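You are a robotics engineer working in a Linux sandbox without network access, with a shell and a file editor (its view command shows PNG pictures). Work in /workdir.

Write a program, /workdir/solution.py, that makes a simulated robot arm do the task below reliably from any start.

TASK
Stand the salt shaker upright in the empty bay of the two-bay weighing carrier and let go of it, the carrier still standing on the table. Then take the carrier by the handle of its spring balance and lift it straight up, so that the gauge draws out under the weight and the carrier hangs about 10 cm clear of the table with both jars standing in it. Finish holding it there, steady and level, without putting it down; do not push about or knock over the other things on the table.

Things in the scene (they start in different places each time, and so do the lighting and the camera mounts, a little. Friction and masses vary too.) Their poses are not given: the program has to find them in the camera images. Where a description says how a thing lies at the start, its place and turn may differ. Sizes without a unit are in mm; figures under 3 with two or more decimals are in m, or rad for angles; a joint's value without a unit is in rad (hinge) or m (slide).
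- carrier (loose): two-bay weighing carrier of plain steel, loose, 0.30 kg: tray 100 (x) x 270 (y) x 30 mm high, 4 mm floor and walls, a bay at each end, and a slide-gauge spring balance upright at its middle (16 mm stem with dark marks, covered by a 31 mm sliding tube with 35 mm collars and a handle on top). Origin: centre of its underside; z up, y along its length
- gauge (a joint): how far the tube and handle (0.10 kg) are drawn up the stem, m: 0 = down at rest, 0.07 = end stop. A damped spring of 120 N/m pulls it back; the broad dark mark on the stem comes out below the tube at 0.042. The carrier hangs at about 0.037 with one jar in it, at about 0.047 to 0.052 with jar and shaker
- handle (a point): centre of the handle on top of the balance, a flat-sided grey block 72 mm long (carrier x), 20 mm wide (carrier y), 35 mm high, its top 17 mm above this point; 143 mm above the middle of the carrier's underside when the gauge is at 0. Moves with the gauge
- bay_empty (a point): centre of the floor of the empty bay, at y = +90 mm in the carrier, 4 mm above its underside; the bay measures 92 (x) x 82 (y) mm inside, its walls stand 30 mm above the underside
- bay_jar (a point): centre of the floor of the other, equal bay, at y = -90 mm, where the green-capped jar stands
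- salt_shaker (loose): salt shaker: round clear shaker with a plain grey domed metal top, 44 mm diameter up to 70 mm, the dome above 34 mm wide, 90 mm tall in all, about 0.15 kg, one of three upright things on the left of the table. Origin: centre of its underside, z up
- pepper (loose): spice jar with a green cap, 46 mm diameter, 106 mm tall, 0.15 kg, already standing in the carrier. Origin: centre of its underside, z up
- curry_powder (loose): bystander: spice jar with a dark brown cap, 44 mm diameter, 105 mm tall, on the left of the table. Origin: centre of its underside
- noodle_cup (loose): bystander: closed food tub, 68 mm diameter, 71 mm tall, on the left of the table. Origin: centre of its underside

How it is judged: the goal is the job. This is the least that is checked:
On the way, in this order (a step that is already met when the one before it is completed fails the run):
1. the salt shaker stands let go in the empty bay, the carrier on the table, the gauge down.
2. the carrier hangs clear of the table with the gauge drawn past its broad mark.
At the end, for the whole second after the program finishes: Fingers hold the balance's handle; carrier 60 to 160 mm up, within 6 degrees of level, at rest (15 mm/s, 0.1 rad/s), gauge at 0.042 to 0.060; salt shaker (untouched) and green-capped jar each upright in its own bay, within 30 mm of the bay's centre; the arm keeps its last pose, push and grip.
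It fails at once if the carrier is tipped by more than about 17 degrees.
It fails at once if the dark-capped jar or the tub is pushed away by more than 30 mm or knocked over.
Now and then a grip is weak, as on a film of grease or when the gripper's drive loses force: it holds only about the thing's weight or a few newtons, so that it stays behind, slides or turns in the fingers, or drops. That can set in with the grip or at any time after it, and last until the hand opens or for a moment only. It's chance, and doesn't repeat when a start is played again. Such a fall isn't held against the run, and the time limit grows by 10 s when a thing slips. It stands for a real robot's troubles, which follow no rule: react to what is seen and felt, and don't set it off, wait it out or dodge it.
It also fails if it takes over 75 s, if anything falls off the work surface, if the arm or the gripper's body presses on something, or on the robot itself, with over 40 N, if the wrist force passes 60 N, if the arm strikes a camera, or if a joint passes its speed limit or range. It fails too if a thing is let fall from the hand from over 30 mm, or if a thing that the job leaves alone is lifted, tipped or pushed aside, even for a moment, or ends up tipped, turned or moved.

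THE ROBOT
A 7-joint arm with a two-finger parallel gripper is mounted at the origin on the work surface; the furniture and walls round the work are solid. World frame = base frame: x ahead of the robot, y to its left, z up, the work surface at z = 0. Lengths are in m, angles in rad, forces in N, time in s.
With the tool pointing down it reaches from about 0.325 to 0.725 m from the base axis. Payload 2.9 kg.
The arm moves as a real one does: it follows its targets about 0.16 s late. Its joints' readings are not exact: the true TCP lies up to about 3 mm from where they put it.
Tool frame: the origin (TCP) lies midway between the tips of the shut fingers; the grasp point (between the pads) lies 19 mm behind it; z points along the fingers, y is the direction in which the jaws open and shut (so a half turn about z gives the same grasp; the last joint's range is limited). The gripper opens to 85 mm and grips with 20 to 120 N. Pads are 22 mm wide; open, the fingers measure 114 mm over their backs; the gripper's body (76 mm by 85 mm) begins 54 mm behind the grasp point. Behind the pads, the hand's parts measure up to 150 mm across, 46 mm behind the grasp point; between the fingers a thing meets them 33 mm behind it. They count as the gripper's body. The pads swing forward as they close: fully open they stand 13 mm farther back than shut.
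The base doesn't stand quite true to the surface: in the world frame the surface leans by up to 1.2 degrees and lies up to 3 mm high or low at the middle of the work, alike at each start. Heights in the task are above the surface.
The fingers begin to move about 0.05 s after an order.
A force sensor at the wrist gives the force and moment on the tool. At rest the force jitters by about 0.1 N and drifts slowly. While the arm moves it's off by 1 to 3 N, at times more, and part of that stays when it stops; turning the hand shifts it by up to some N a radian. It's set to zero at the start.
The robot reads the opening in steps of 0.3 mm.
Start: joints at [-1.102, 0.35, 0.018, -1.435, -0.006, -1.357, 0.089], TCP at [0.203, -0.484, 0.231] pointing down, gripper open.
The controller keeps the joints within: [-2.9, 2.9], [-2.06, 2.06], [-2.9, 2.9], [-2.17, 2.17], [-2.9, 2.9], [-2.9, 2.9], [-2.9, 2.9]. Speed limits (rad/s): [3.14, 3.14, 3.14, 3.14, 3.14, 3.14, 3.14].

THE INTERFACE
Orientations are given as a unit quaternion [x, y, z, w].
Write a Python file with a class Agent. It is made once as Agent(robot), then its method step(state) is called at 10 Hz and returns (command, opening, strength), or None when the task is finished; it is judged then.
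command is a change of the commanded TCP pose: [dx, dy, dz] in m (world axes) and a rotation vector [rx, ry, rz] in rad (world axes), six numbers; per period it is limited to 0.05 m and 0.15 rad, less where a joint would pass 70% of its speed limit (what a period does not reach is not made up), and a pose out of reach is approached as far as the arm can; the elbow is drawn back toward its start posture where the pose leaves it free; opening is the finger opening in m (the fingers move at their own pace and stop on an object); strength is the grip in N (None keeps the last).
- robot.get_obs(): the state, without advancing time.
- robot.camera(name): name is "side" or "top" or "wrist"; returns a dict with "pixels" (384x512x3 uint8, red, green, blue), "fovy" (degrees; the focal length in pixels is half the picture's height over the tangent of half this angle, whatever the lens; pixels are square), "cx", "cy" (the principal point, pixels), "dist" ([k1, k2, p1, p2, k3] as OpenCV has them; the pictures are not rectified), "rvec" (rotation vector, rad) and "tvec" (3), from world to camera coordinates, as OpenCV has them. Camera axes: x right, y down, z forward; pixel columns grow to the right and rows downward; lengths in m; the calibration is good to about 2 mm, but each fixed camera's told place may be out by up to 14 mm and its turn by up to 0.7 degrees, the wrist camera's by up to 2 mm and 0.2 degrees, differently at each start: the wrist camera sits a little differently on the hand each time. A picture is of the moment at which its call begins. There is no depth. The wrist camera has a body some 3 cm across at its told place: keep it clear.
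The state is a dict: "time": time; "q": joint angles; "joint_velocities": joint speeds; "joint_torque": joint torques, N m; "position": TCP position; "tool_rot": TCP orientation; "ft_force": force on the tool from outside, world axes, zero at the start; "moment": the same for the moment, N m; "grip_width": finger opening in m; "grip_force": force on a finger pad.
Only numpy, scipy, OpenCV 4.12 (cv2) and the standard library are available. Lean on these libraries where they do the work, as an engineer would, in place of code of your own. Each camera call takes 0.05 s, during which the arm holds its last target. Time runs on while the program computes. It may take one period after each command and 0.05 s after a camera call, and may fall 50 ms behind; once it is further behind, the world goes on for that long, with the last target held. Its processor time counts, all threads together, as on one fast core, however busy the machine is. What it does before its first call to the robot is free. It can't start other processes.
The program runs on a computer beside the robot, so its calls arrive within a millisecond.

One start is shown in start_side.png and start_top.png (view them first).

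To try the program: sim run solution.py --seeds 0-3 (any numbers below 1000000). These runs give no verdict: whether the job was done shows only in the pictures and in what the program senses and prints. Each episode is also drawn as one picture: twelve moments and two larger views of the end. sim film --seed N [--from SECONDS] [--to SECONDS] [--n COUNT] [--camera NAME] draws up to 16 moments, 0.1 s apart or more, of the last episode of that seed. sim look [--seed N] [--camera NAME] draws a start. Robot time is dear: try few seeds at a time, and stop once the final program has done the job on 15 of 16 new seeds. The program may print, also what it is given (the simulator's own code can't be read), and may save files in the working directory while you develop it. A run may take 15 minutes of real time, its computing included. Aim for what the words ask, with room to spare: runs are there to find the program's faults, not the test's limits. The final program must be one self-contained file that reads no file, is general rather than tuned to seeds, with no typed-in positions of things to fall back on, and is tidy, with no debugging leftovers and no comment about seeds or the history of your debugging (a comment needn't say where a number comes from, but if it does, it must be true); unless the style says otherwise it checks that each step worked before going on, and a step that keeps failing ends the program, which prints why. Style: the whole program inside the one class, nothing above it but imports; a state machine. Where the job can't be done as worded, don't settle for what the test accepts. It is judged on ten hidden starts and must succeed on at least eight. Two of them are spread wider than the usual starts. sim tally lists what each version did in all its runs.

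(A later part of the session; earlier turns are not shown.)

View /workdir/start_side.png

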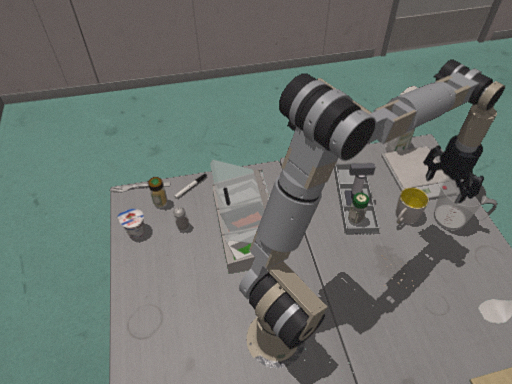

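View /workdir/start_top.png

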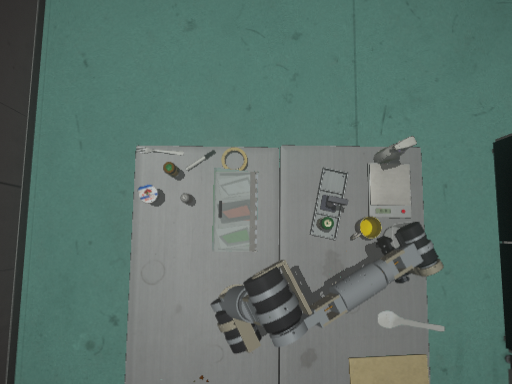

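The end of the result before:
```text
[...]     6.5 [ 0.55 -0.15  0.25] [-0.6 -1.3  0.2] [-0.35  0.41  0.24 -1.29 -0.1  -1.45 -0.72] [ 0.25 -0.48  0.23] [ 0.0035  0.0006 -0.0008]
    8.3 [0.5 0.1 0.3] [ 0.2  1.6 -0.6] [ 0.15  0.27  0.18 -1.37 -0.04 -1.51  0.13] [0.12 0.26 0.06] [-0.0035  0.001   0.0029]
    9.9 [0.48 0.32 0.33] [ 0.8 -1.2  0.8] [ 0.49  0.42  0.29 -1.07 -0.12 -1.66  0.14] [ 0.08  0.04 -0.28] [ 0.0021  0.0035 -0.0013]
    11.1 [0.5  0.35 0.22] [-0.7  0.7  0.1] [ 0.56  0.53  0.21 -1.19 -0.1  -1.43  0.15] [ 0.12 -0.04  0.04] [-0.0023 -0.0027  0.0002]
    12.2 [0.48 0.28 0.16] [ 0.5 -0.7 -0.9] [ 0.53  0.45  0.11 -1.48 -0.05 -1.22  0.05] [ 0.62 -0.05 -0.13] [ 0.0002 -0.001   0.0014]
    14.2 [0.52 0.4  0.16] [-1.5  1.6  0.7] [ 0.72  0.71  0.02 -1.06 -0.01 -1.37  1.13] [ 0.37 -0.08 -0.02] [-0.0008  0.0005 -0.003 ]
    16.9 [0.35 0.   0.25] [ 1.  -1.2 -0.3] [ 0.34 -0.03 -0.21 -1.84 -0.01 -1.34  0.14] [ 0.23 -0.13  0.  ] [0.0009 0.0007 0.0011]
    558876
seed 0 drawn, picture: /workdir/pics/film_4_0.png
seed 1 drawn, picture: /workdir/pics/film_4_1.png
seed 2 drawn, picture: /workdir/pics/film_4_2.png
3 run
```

```bash
cd /workdir; cat > show.py <<'E'
import pickle,sys,cv2,numpy as np
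sh=pickle.load(open(sys.argv[1],'rb'))[0]
ims=[cv2.cvtColor(c['pixels'],cv2.COLOR_RGB2BGR) for c in sh[2:]]
while len(ims)%3: ims.append(0*ims[0])
cv2.imwrite('m.png',np.vstack([np.hstack(ims[i:i+3]) for i in range(0,len(ims),3)]))
E
python3 show.py d/p1_558876.pkl
```

View /workdir/m.png

View /workdir/pics/film_4_0.png

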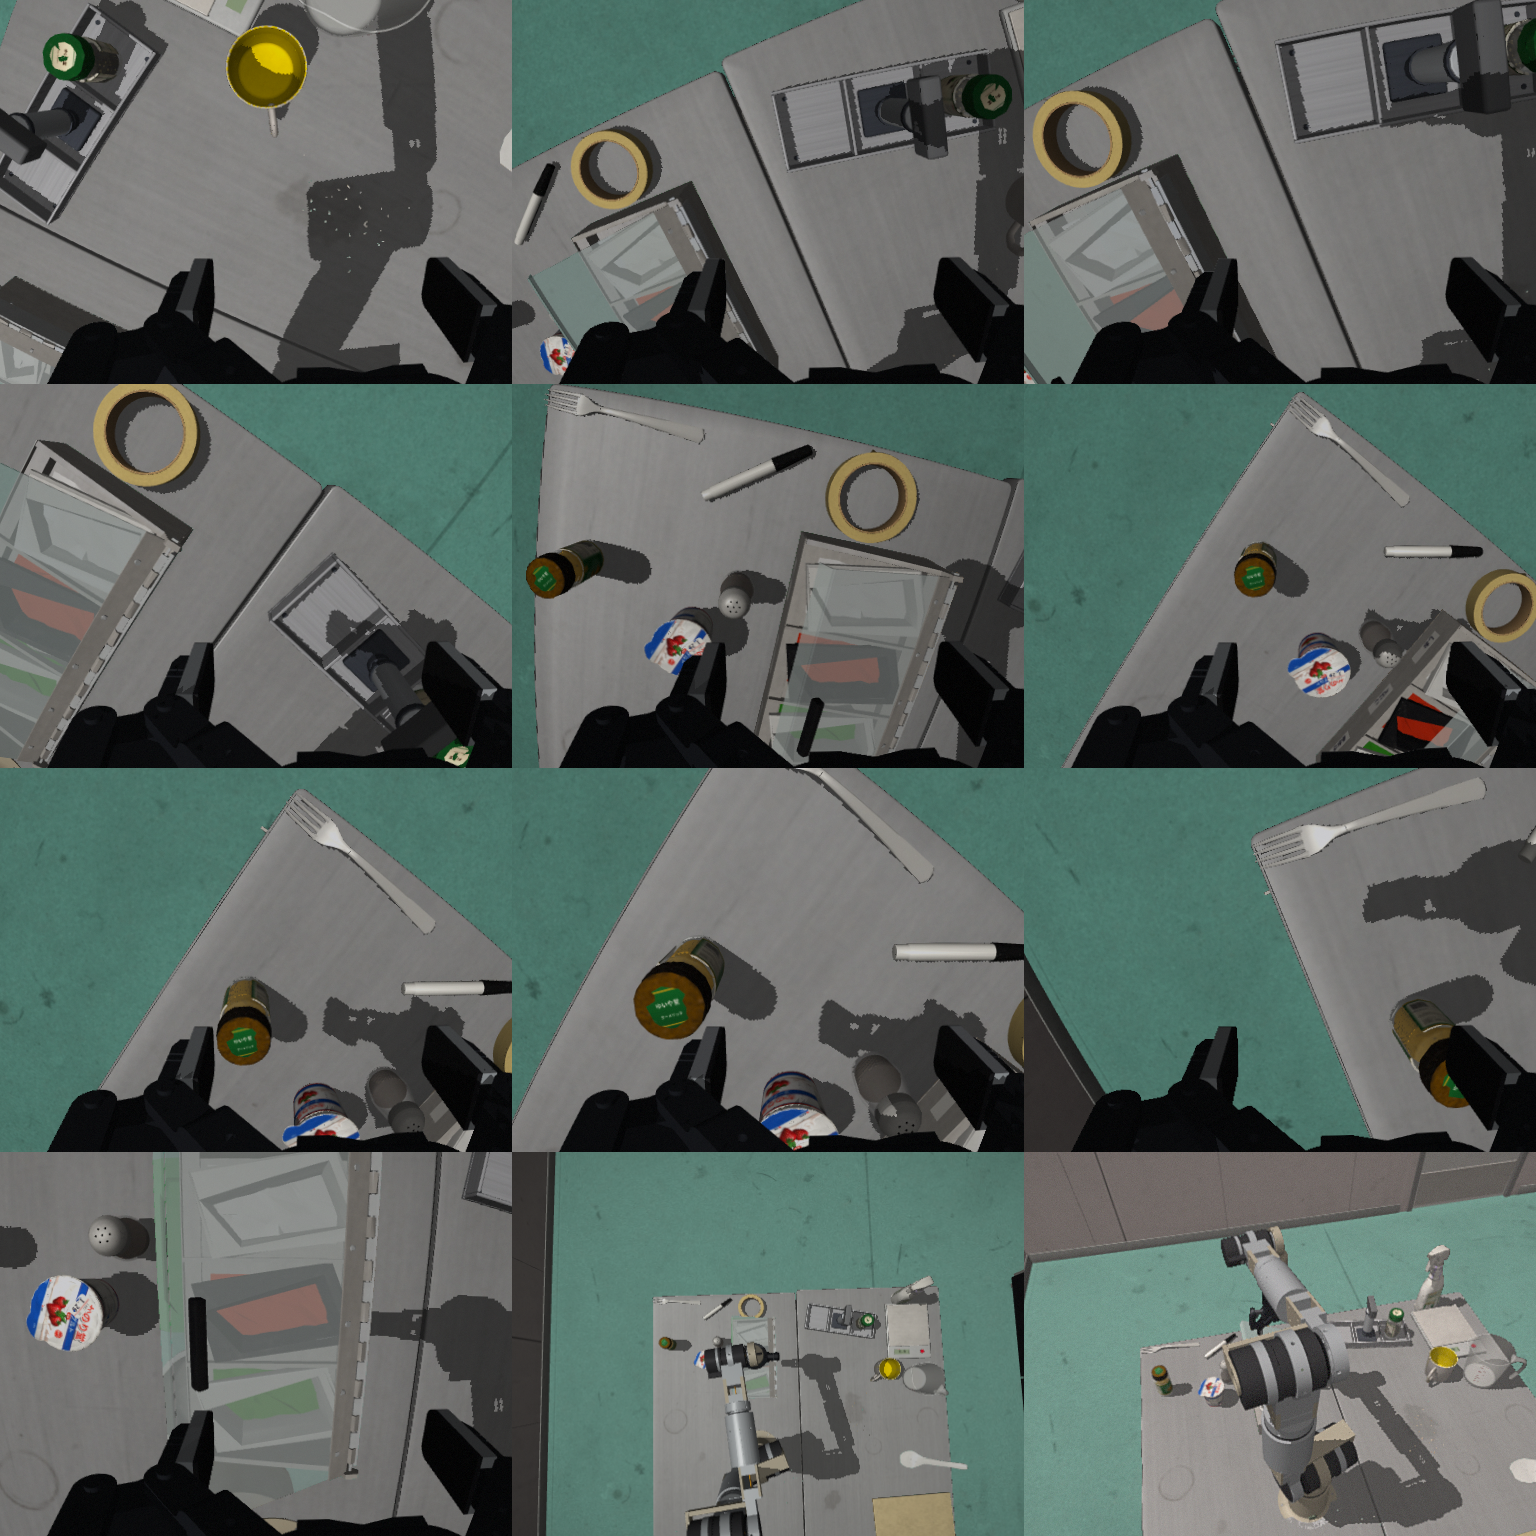

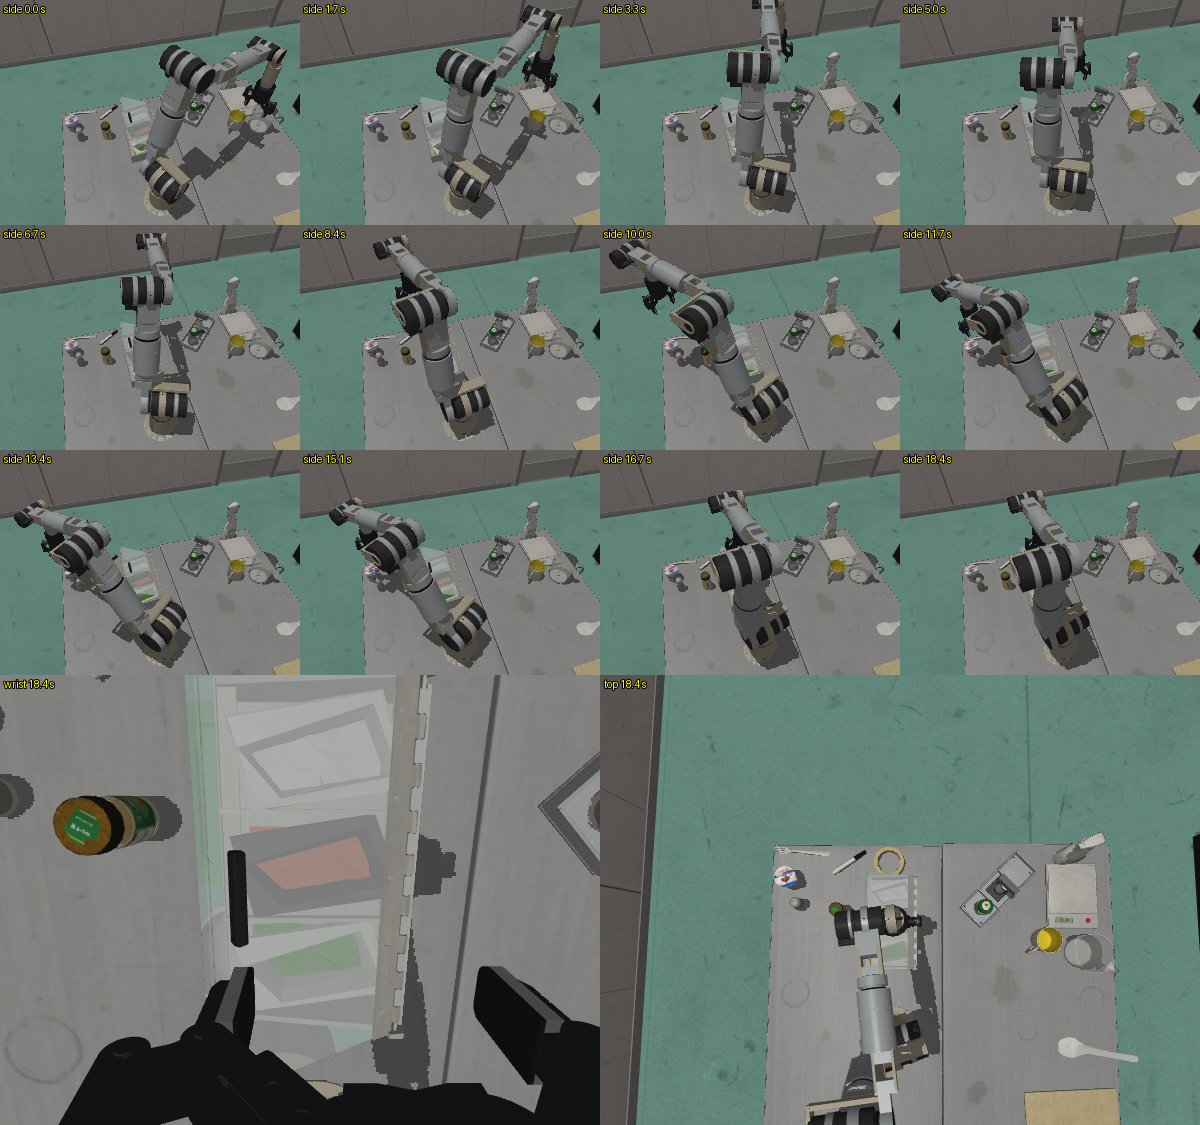

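```bash
cd /workdir; cat > u.py <<'E'
import pickle,sys,cv2,numpy as np
from scipy.spatial.transform import Rotation as R
np.set_printoptions(precision=4,suppress=True,linewidth=150)
def K(c):
    f=192/np.tan(np.radians(c['fovy'])/2); return np.array([[f,0,c['cx']],[0,f,c['cy']],[0,0,1]])
def proj(c,P): return cv2.projectPoints(np.asarray(P,float).reshape(-1,3),c['rvec'],c['tvec'],K(c),c['dist'])[0][:,0]
def ray(c,uv):
    n=cv2.undistortPoints(np.array(uv,float).reshape(-1,1,2),K(c),c['dist'])[0,0]; Rc=R.from_rotvec(c['rvec']).as_matrix()
    d=Rc.T@np.r_[n,1]; return -Rc.T@c['tvec'],d/np.linalg.norm(d)
def onz(c,uv,z):
    o,d=ray(c,uv); return o+d*(z-o[2])/d[2]
def tri(L):
    A=np.zeros((3,3));b=np.zeros(3)
    for c,uv in L:
        o,d=ray(c,uv);M=np.eye(3)-np.outer(d,d);A+=M;b+=M@o
    p=np.linalg.solve(A,b); return p,[np.round(proj(c,p)[0]-uv,1) for c,uv in L]
def bgr(c): return cv2.cvtColor(c['pixels'],cv2.COLOR_RGB2BGR)
E
python3 -c "
from u import *
sh=pickle.load(open('d/p1_558876.pkl','rb'))[0]
z=lambda c,x,y,w,h,k: cv2.resize(bgr(c)[y:y+h,x:x+w],None,fx=k,fy=k,interpolation=cv2.INTER_CUBIC)
cv2.imwrite('m.png',np.vstack([np.hstack([z(sh[0],130,130,160,130,5),z(sh[1],130,150,160,130,5)]),np.hstack([z(sh[12],290,110,160,130,5),z(sh[13],300,80,160,130,5)])]))
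cv2.imwrite('m2.png',np.vstack([np.hstack([z(sh[6],180,160,100,100,5),z(sh[7],320,210,100,100,5),z(sh[9],320,270,100,100,5)]),np.hstack([z(sh[11],70,30,100,100,5),z(sh[3],262,20,250,250,2),z(sh[4],262,0,250,250,2)])]))
"
```

View /workdir/m.png

View /workdir/m2.png

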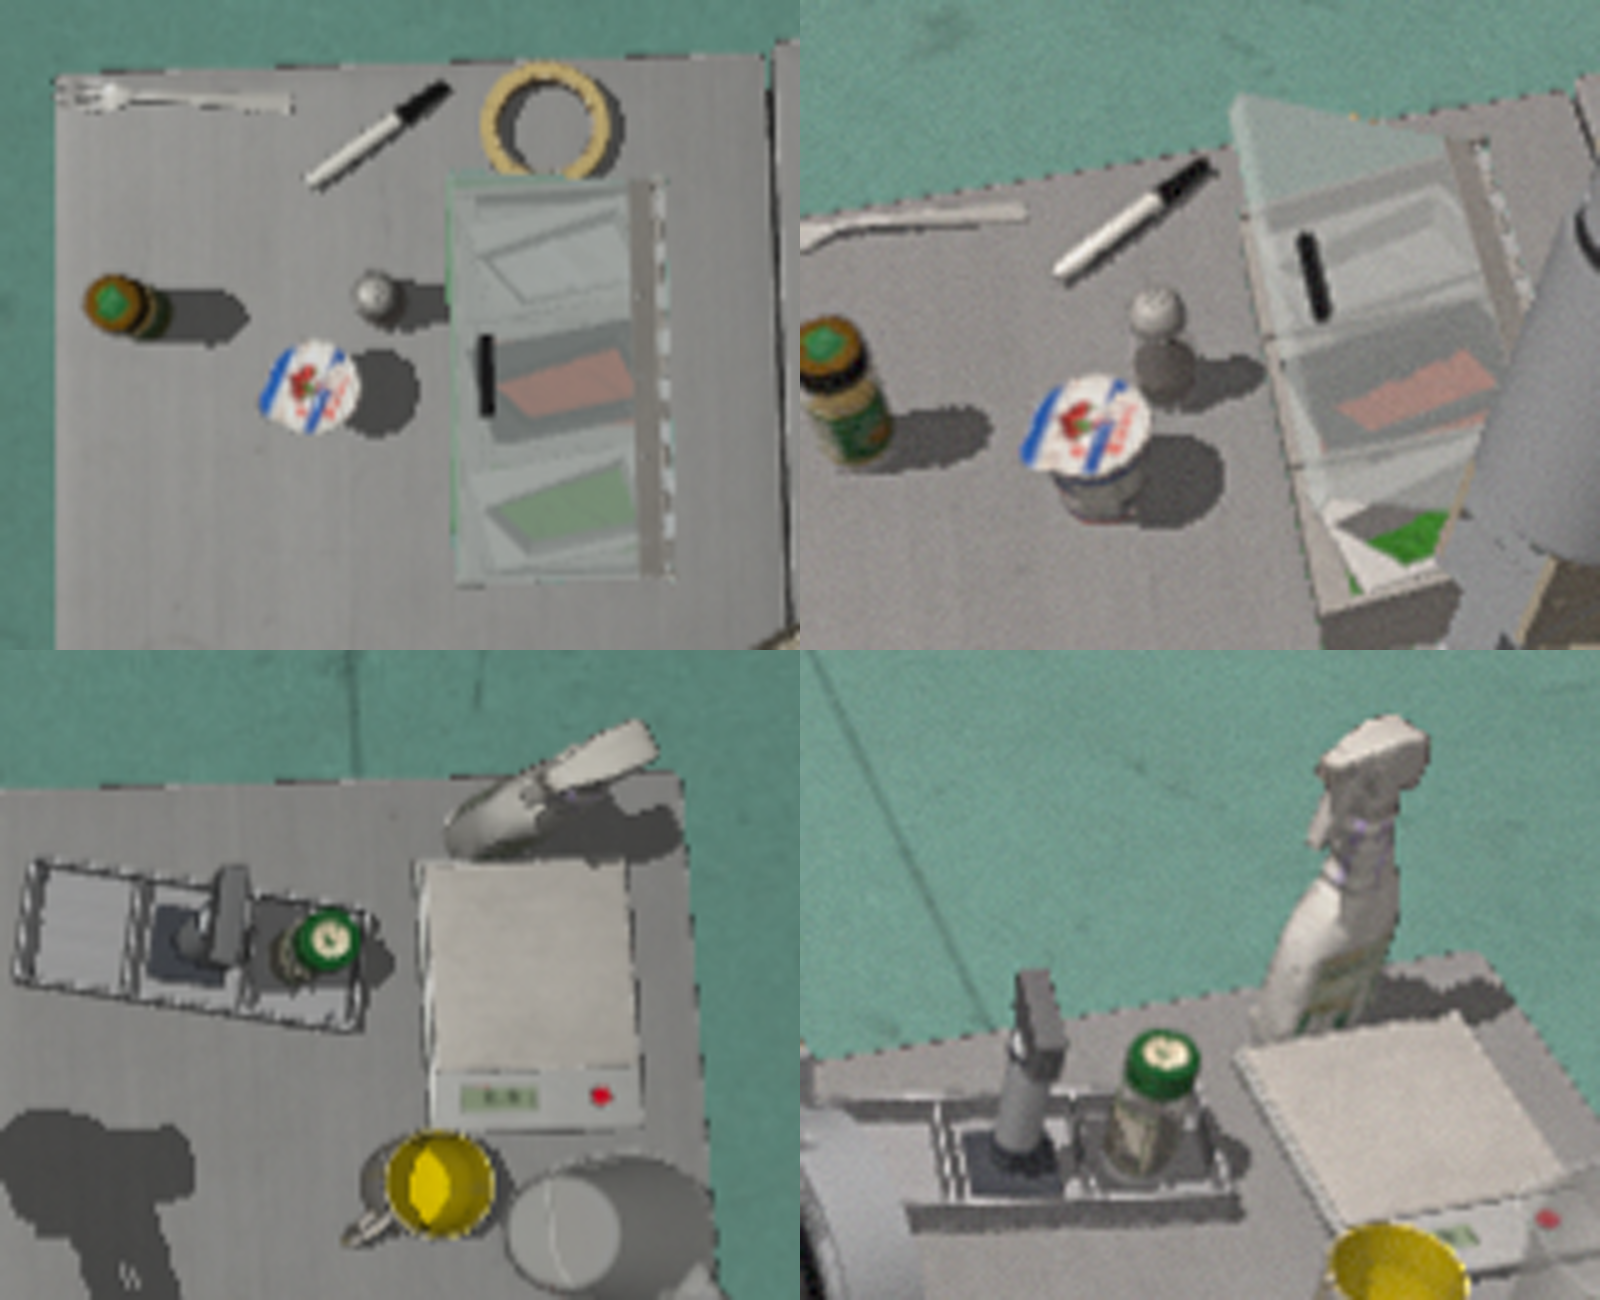

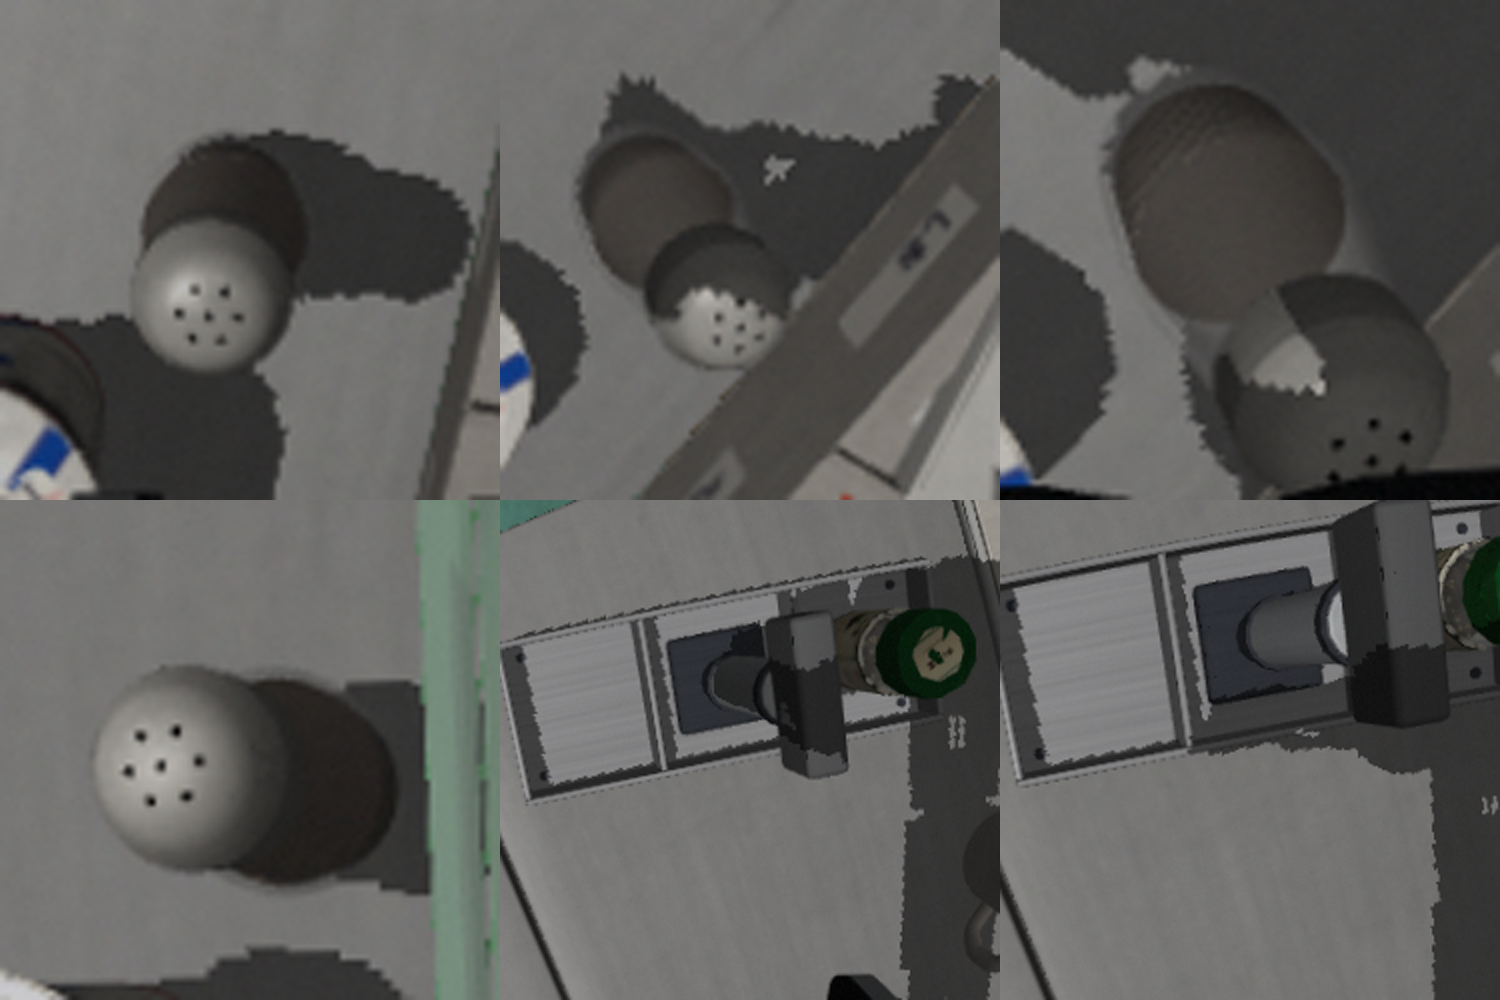

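```bash
cd /workdir; python3 -c "
from u import *
sh=pickle.load(open('d/p1_558876.pkl','rb'))[0]
f=lambda x0,y0,X,Y:(x0+X/5-.5,y0+Y/5-.5)
print('lid far',tri([(sh[0],f(130,130,448,175)),(sh[1],f(130,150,1236-800,95))]))
print('lid far w',tri([(sh[0],f(130,130,448,175)),(sh[3],(529-512,275))]))
print('lid near',onz(sh[0],f(130,130,457,585),.14))
print('handle',tri([(sh[0],f(130,130,487,337)),(sh[1],f(130,150,1305-800,235)),(sh[11],(196,1299-1152))]))
print('box corner',onz(sh[6],(802-512,533-384),0),onz(sh[1],f(130,150,1318-800,615),.07), onz(sh[0],f(130,130,672,580),.07))
print('spray',tri([(sh[12],f(290,110,640,725-650)),(sh[13],f(300,80,1400-800,718-650))]),tri([(sh[12],f(290,110,555,780-650)),(sh[13],f(300,80,1325-800,765-650))]),onz(sh[12],f(290,110,450,830-650),.03))
print('hole',tri([(sh[6],f(180,160,208,316)),(sh[7],f(320,210,740-500,328)),(sh[9],f(320,270,372,461)),(sh[11],f(70,30,161,266))]))
print(onz(sh[11],f(70,30,199,261),.089),onz(sh[11],f(70,30,128,271),.089))
print('mug',tri([(sh[12],f(290,110,440,1183-650)),(sh[2],(267,66))]))
print('pepper',tri([(sh[2],(65,57)),(sh[3],(992-512,97))]))
for uv in [(141,145),(283,141),(426,141)]: print(onz(sh[0],uv,0))
"
```

```text
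lid far (array([0.5129, 0.0913, 0.1762]), [array([-1.3, -0.2]), array([1.6, 0.1])])
lid far w (array([0.5115, 0.0868, 0.1612]), [array([0.4, 0.7]), array([-2.5, -1.6])])
lid near [0.2204 0.0907 0.14  ]
handle (array([0.3935, 0.0654, 0.1807]), [array([-1.1,  0.6]), array([ 3.3, -0.1]), array([-9.3, -5.9])])
box corner [0.5013 0.0893 0.    ] [0.2197 0.1049 0.07  ] [ 0.2141 -0.0655  0.07  ]
spray (array([ 0.6168, -0.5823,  0.2544]), [array([-2.4, -0.5]), array([ 2.7, -0.5])]) (array([ 0.5811, -0.5187,  0.2577]), [array([-3.3, -0.7]), array([ 3.6, -0.6])]) [ 0.5906 -0.5383  0.03  ]
hole (array([0.4261, 0.1519, 0.0896]), [array([-0. ,  0.6]), array([ 1.4, -1. ]), array([ 0.8, -1.3]), array([-0.9,  3. ])])
[0.4291 0.1447 0.089 ] [0.4279 0.1569 0.089 ]
mug (array([ 0.3078, -0.4974,  0.0801]), [array([0., 1.]), array([-3.3, -1.8])])
pepper (array([ 0.4854, -0.4163,  0.1071]), [array([1. , 2.2]), array([ 1.3, -1.9])])
[0.6291 0.4192 0.    ]
[ 0.6271 -0.1586 -0.    ]
[ 0.609 -0.739  0.   ]
```

```bash
cd /workdir; mkdir -p looks; time for s in $(seq 100 159); do f=$(sim look --seed $s --camera top | awk '{print $2}'); mv $f looks/t$s.png; done
python3 -c "
from u import *
sh=pickle.load(open('d/p1_558876.pkl','rb'))[0]
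ref=bgr(sh[0]); g=lambda i: cv2.GaussianBlur(cv2.cvtColor(i,cv2.COLOR_BGR2GRAY).astype('f'),(0,0),1.5)
def chroma(i): 
    i=i.astype('f'); return cv2.GaussianBlur((i[...,1]-i[...,2])/(i.sum(2)+1),(0,0),2)
ims=[]
for s in range(100,160):
    im=cv2.imread(f'looks/t{s}.png'); W=np.eye(2,3,dtype='f')
    _,W=cv2.findTransformECC(chroma(ref),chroma(im),W,cv2.MOTION_AFFINE,(3,100,1e-5),None,5)
    w=cv2.warpAffine(im,W,(512,384),flags=cv2.INTER_CUBIC|cv2.WARP_INVERSE_MAP); ims.append(w[125:275,130:440]); cv2.imwrite(f'looks/a{s}.png',w)
A=np.array(ims)
cv2.imwrite('m.png',np.vstack([np.hstack(ims[i:i+6]) for i in range(0,60,6)]))
cv2.imwrite('m2.png',cv2.resize(np.vstack([A.mean(0),A.min(0)]).astype('u1'),None,fx=4,fy=4,interpolation=cv2.INTER_CUBIC))
"
```

View /workdir/m.png

View /workdir/m2.png

```text

real	2m11.302s
user	0m1.813s
sys	0m0.460s
```

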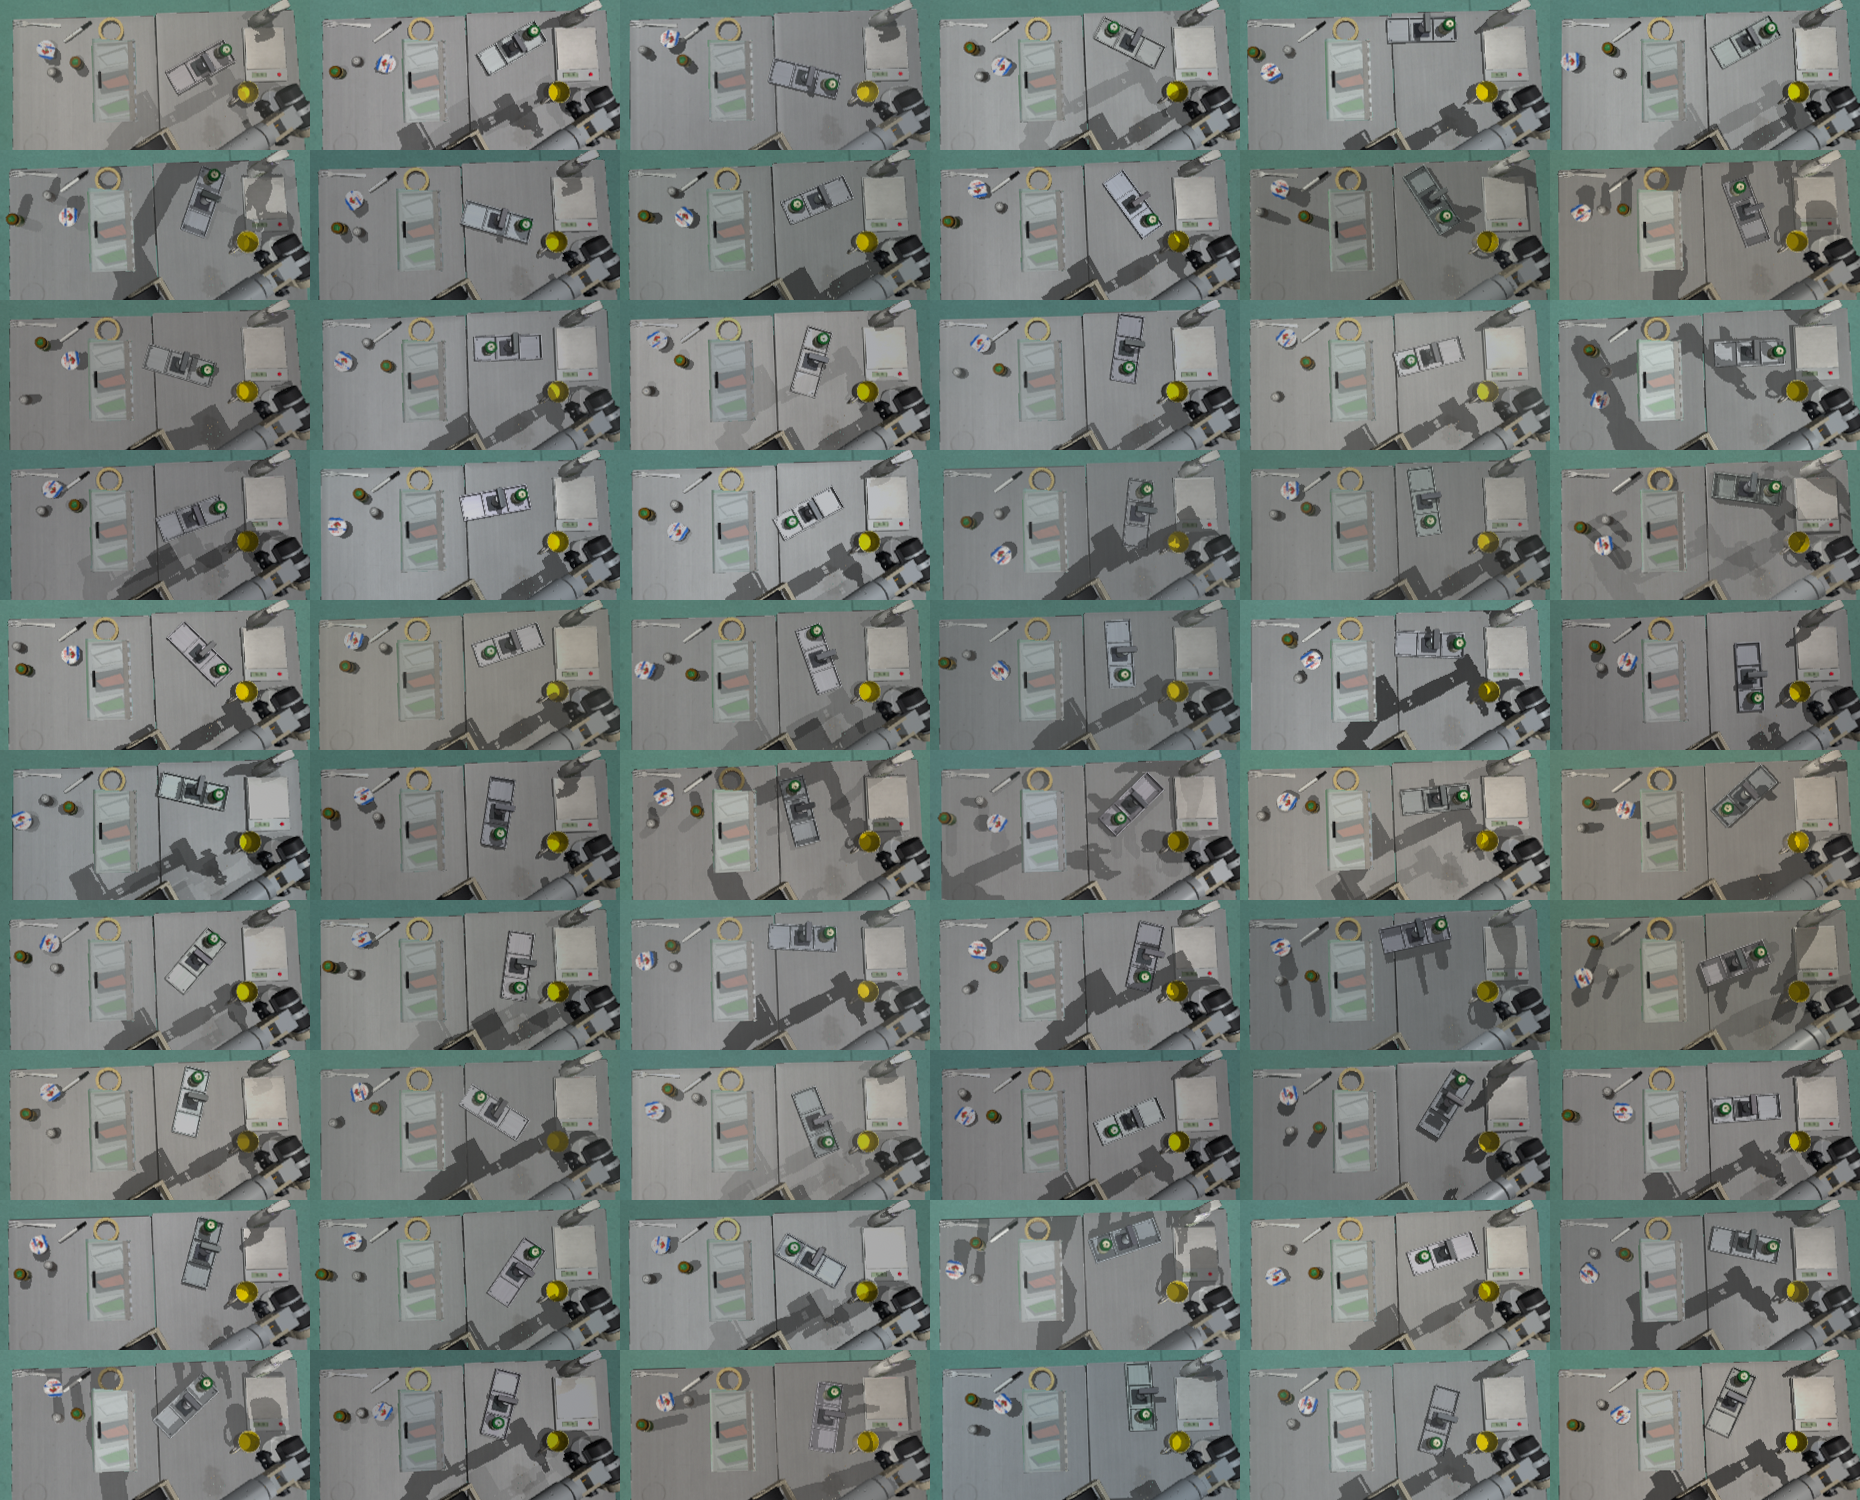

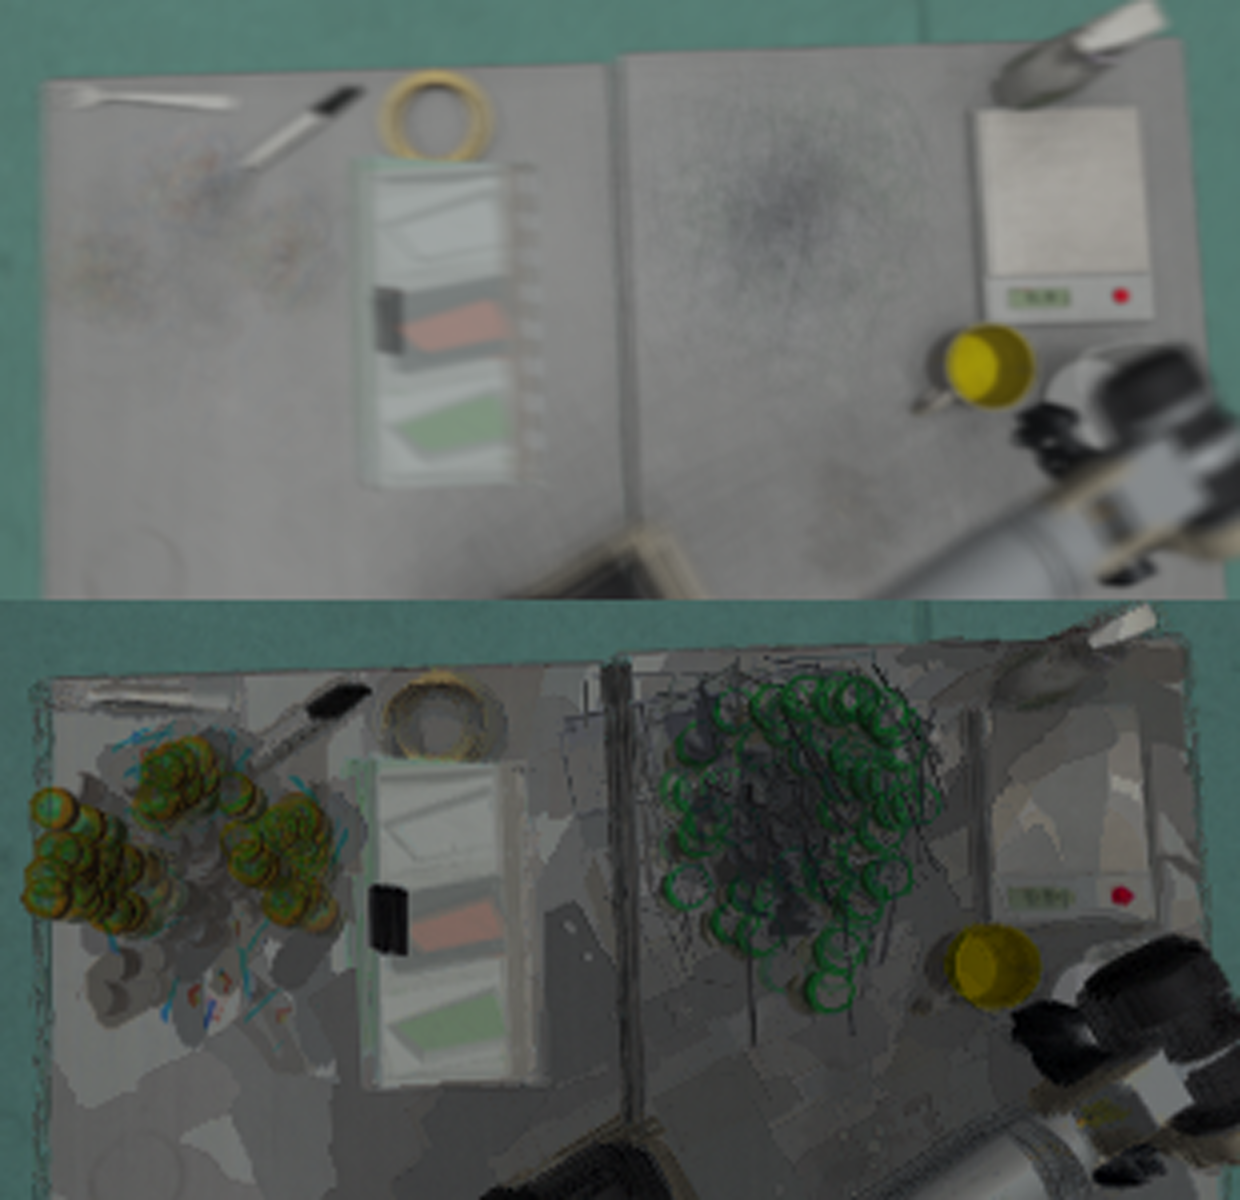

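```bash
cd /workdir; cat >> u.py <<'E'
def ortho(c,z,x0,x1,y0,y1,res):
    X,Y=np.meshgrid(np.arange(x1,x0,-res),np.arange(y1,y0,-res),indexing='ij')
    Rc=R.from_rotvec(c['rvec']).as_matrix(); P=np.stack([X,Y,X*0+z],-1)@Rc.T+c['tvec']
    n=P[...,:2]/P[...,2:]; r2=(n**2).sum(-1,keepdims=True); n=n*(1+c['dist'][0]*np.minimum(r2,1.5)); k=K(c)
    return cv2.remap(bgr(c),(n[...,0]*k[0,0]+k[0,2]).astype('f'),(n[...,1]*k[0,0]+k[1,2]).astype('f'),cv2.INTER_LINEAR)
E
python3 -c "
from u import *
sh=pickle.load(open('d/p1_558876.pkl','rb'))[0]
for i in (0,3,4,5,6,11): print(i,ray(sh[i],(0,0))[0])
cv2.imwrite('m.png',np.vstack([np.hstack([ortho(sh[i],z,.2,.55,0,.15,.0006) for i in (0,3,4,5,6,11)]) for z in (.15,.17)]))
o=[]
for s in range(100,124):
    im=cv2.imread(f'looks/t{s}.png').astype('f')[125:275,130:440]; l=np.log(cv2.GaussianBlur(im,(0,0),1)+1); t=l[...,1]-l[...,2]
    t-=np.median(t[30:]); o.append(np.clip(128+t*1500,0,255))
cv2.imwrite('m2.png',np.vstack([np.hstack(o[i:i+4]) for i in range(0,24,4)]))
"
```

View /workdir/m.png

View /workdir/m2.png

```text
0 [ 0.3162 -0.0327  1.4504]
3 [ 0.5788 -0.2079  0.4741]
4 [ 0.5304 -0.2007  0.3931]
5 [ 0.5961 -0.0878  0.3933]
6 [0.5677 0.1406 0.4428]
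11 [0.425  0.0243 0.393 ]
[ WARN:0@0.680] global loadsave.cpp:1063 imwrite_ Unsupported depth image for selected encoder is fallbacked to CV_8U.
```

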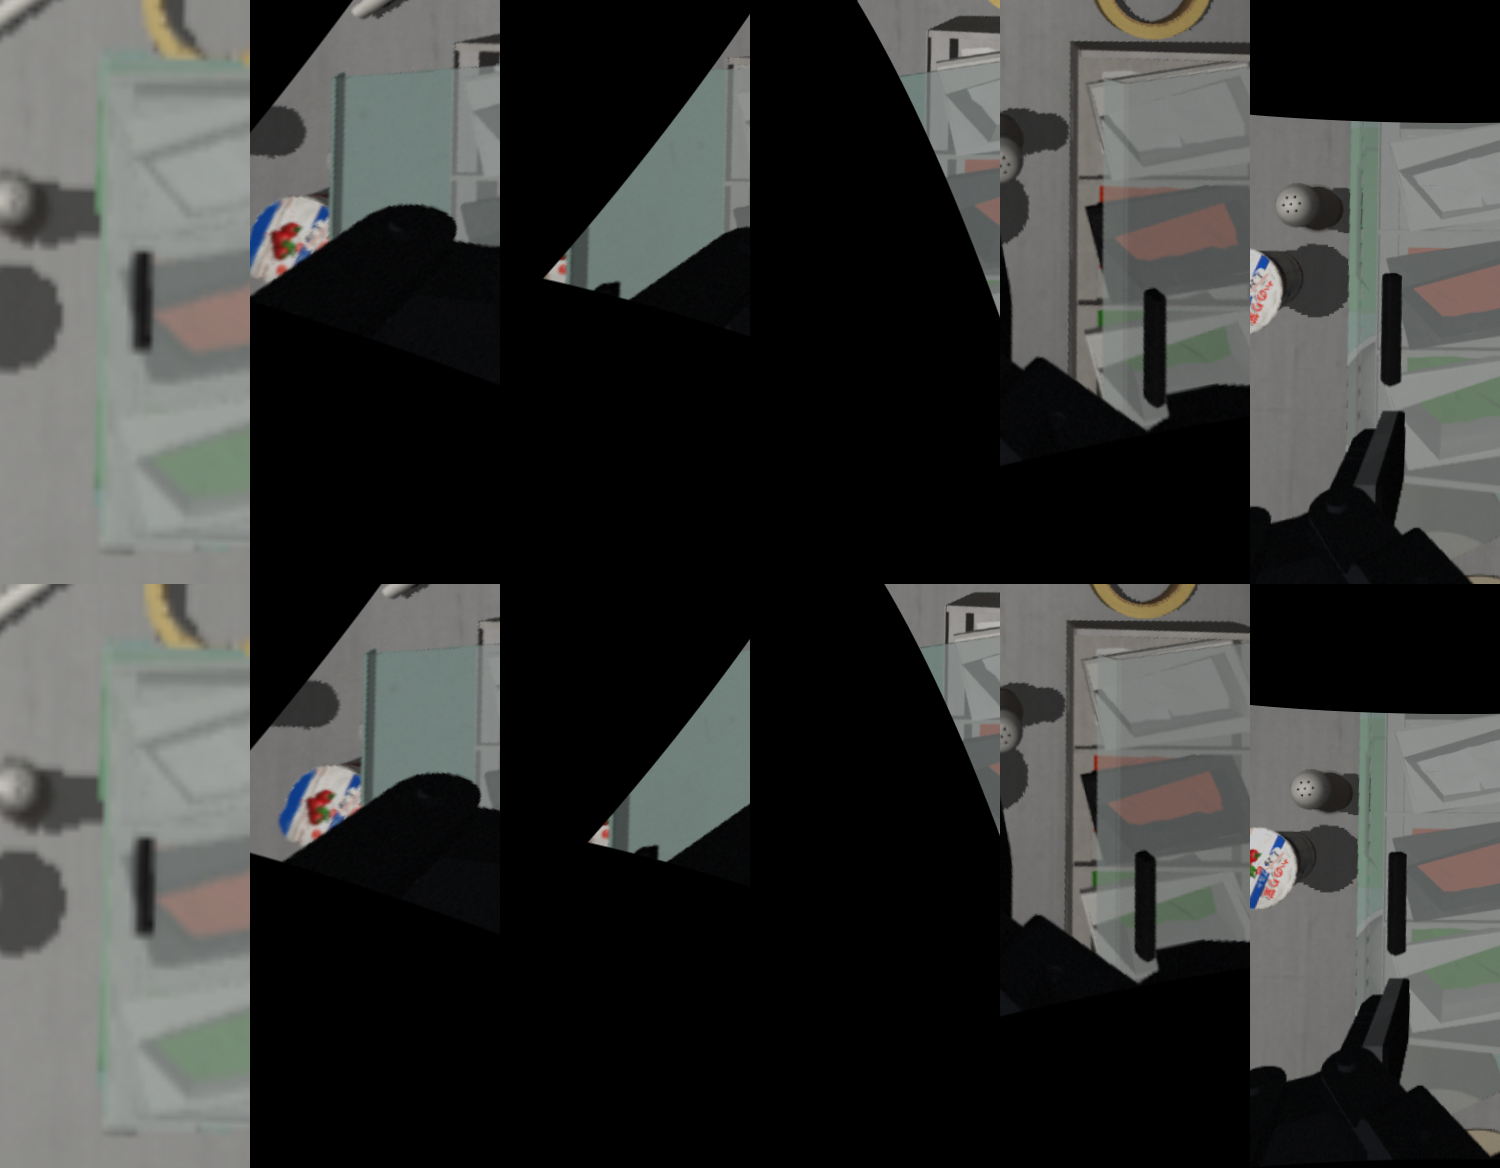

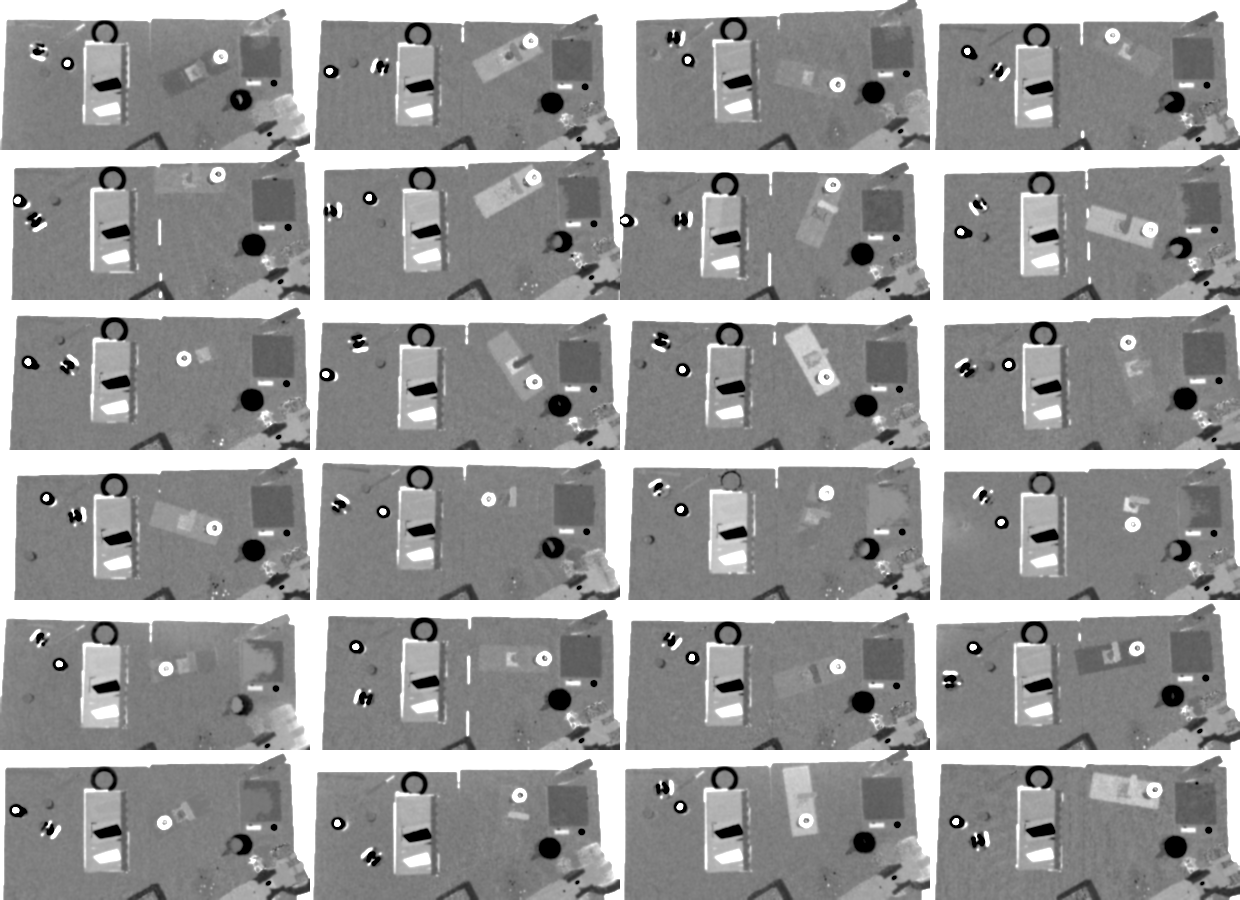

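```bash
cd /workdir; python3 -c "
from u import *
sh,log=pickle.load(open('d/p1_558876.pkl','rb'))
for s in log[25:48]: print(round(s['time'],2),s['position'],s['ft_force'].round(1),np.abs(s['joint_velocities']).max().round(3))
c=sh[0]
for n,p in dict(cap=(357,317-1-0)).items(): pass
im=c['pixels']
for s in (100,110,119,140):
  im=cv2.imread(f'looks/a{s}.png'); print(s,np.median(im[150:300,150:400].reshape(-1,3),0))
cv2.imwrite('m.png',np.vstack([np.hstack([ortho(sh[i],.03,.38,.6,-.5,-.15,.0005) for i in (3,4)]),np.hstack([ortho(sh[i],.03,.38,.6,-.5,-.15,.0005) for i in (2,5)])]))
"
```

View /workdir/m.png

```text
2.65 [ 0.4685 -0.2251  0.3327] [ 0.4  0.4 -0.5] 0.356
2.75 [ 0.4847 -0.2091  0.3325] [ 0.6  0.8 -0.6] 0.229
2.85 [ 0.4959 -0.2011  0.3318] [ 0.   0.2 -0.3] 0.158
2.95 [ 0.5003 -0.1986  0.3312] [ 0.3 -0.1 -0.1] 0.094
3.05 [ 0.5023 -0.1976  0.3309] [ 0.4 -0.1  0. ] 0.079
3.15 [ 0.5022 -0.199   0.3309] [ 0.7 -0.   0.1] 0.109
3.25 [ 0.5013 -0.2015  0.3309] [ 0.3 -0.1  0.1] 0.13
3.35 [ 0.5006 -0.203   0.3308] [ 0.7 -0.2  0.3] 0.067
3.5 [ 0.5001 -0.203   0.3306] [0.4 0.  0.2] 0.081
3.6 [ 0.5002 -0.2009  0.325 ] [ 0.7 -0.   0.6] 0.36
3.7 [ 0.4948 -0.1985  0.313 ] [ 0.7 -0.5  0.8] 0.58
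3.8 [ 0.4859 -0.1966  0.2972] [0.6 0.7 1.1] 0.704
3.9 [ 0.475  -0.1956  0.2797] [-0.   0.4  0.4] 0.666
4.0 [ 0.4642 -0.195   0.2645] [ 0.7  0.7 -0.6] 0.476
4.1 [ 0.4573 -0.1951  0.2549] [ 0.2 -0.4 -0.5] 0.244
4.2 [ 0.4543 -0.1954  0.251 ] [-0.2  0.1  0.1] 0.096
4.3 [ 0.4531 -0.1955  0.2501] [0.4 0.  0.1] 0.076
4.4 [ 0.4526 -0.1954  0.2498] [0.5 0.1 0.1] 0.066
4.5 [ 0.4523 -0.1954  0.2498] [0.5 0.4 0.4] 0.058
4.65 [ 0.452  -0.1951  0.2498] [ 0.7 -0.   0.4] 0.053
4.75 [ 0.4522 -0.1944  0.2499] [ 0.5 -0.1  0.2] 0.174
4.85 [ 0.4544 -0.193   0.2503] [ 0.3  0.4 -0.1] 0.33
4.95 [ 0.4595 -0.1915  0.2504] [ 0.3 -0.4 -0.4] 0.482
100 [138. 143. 144.]
110 [110. 113. 112.]
119 [146. 144. 140.]
140 [112. 112. 108.]
```

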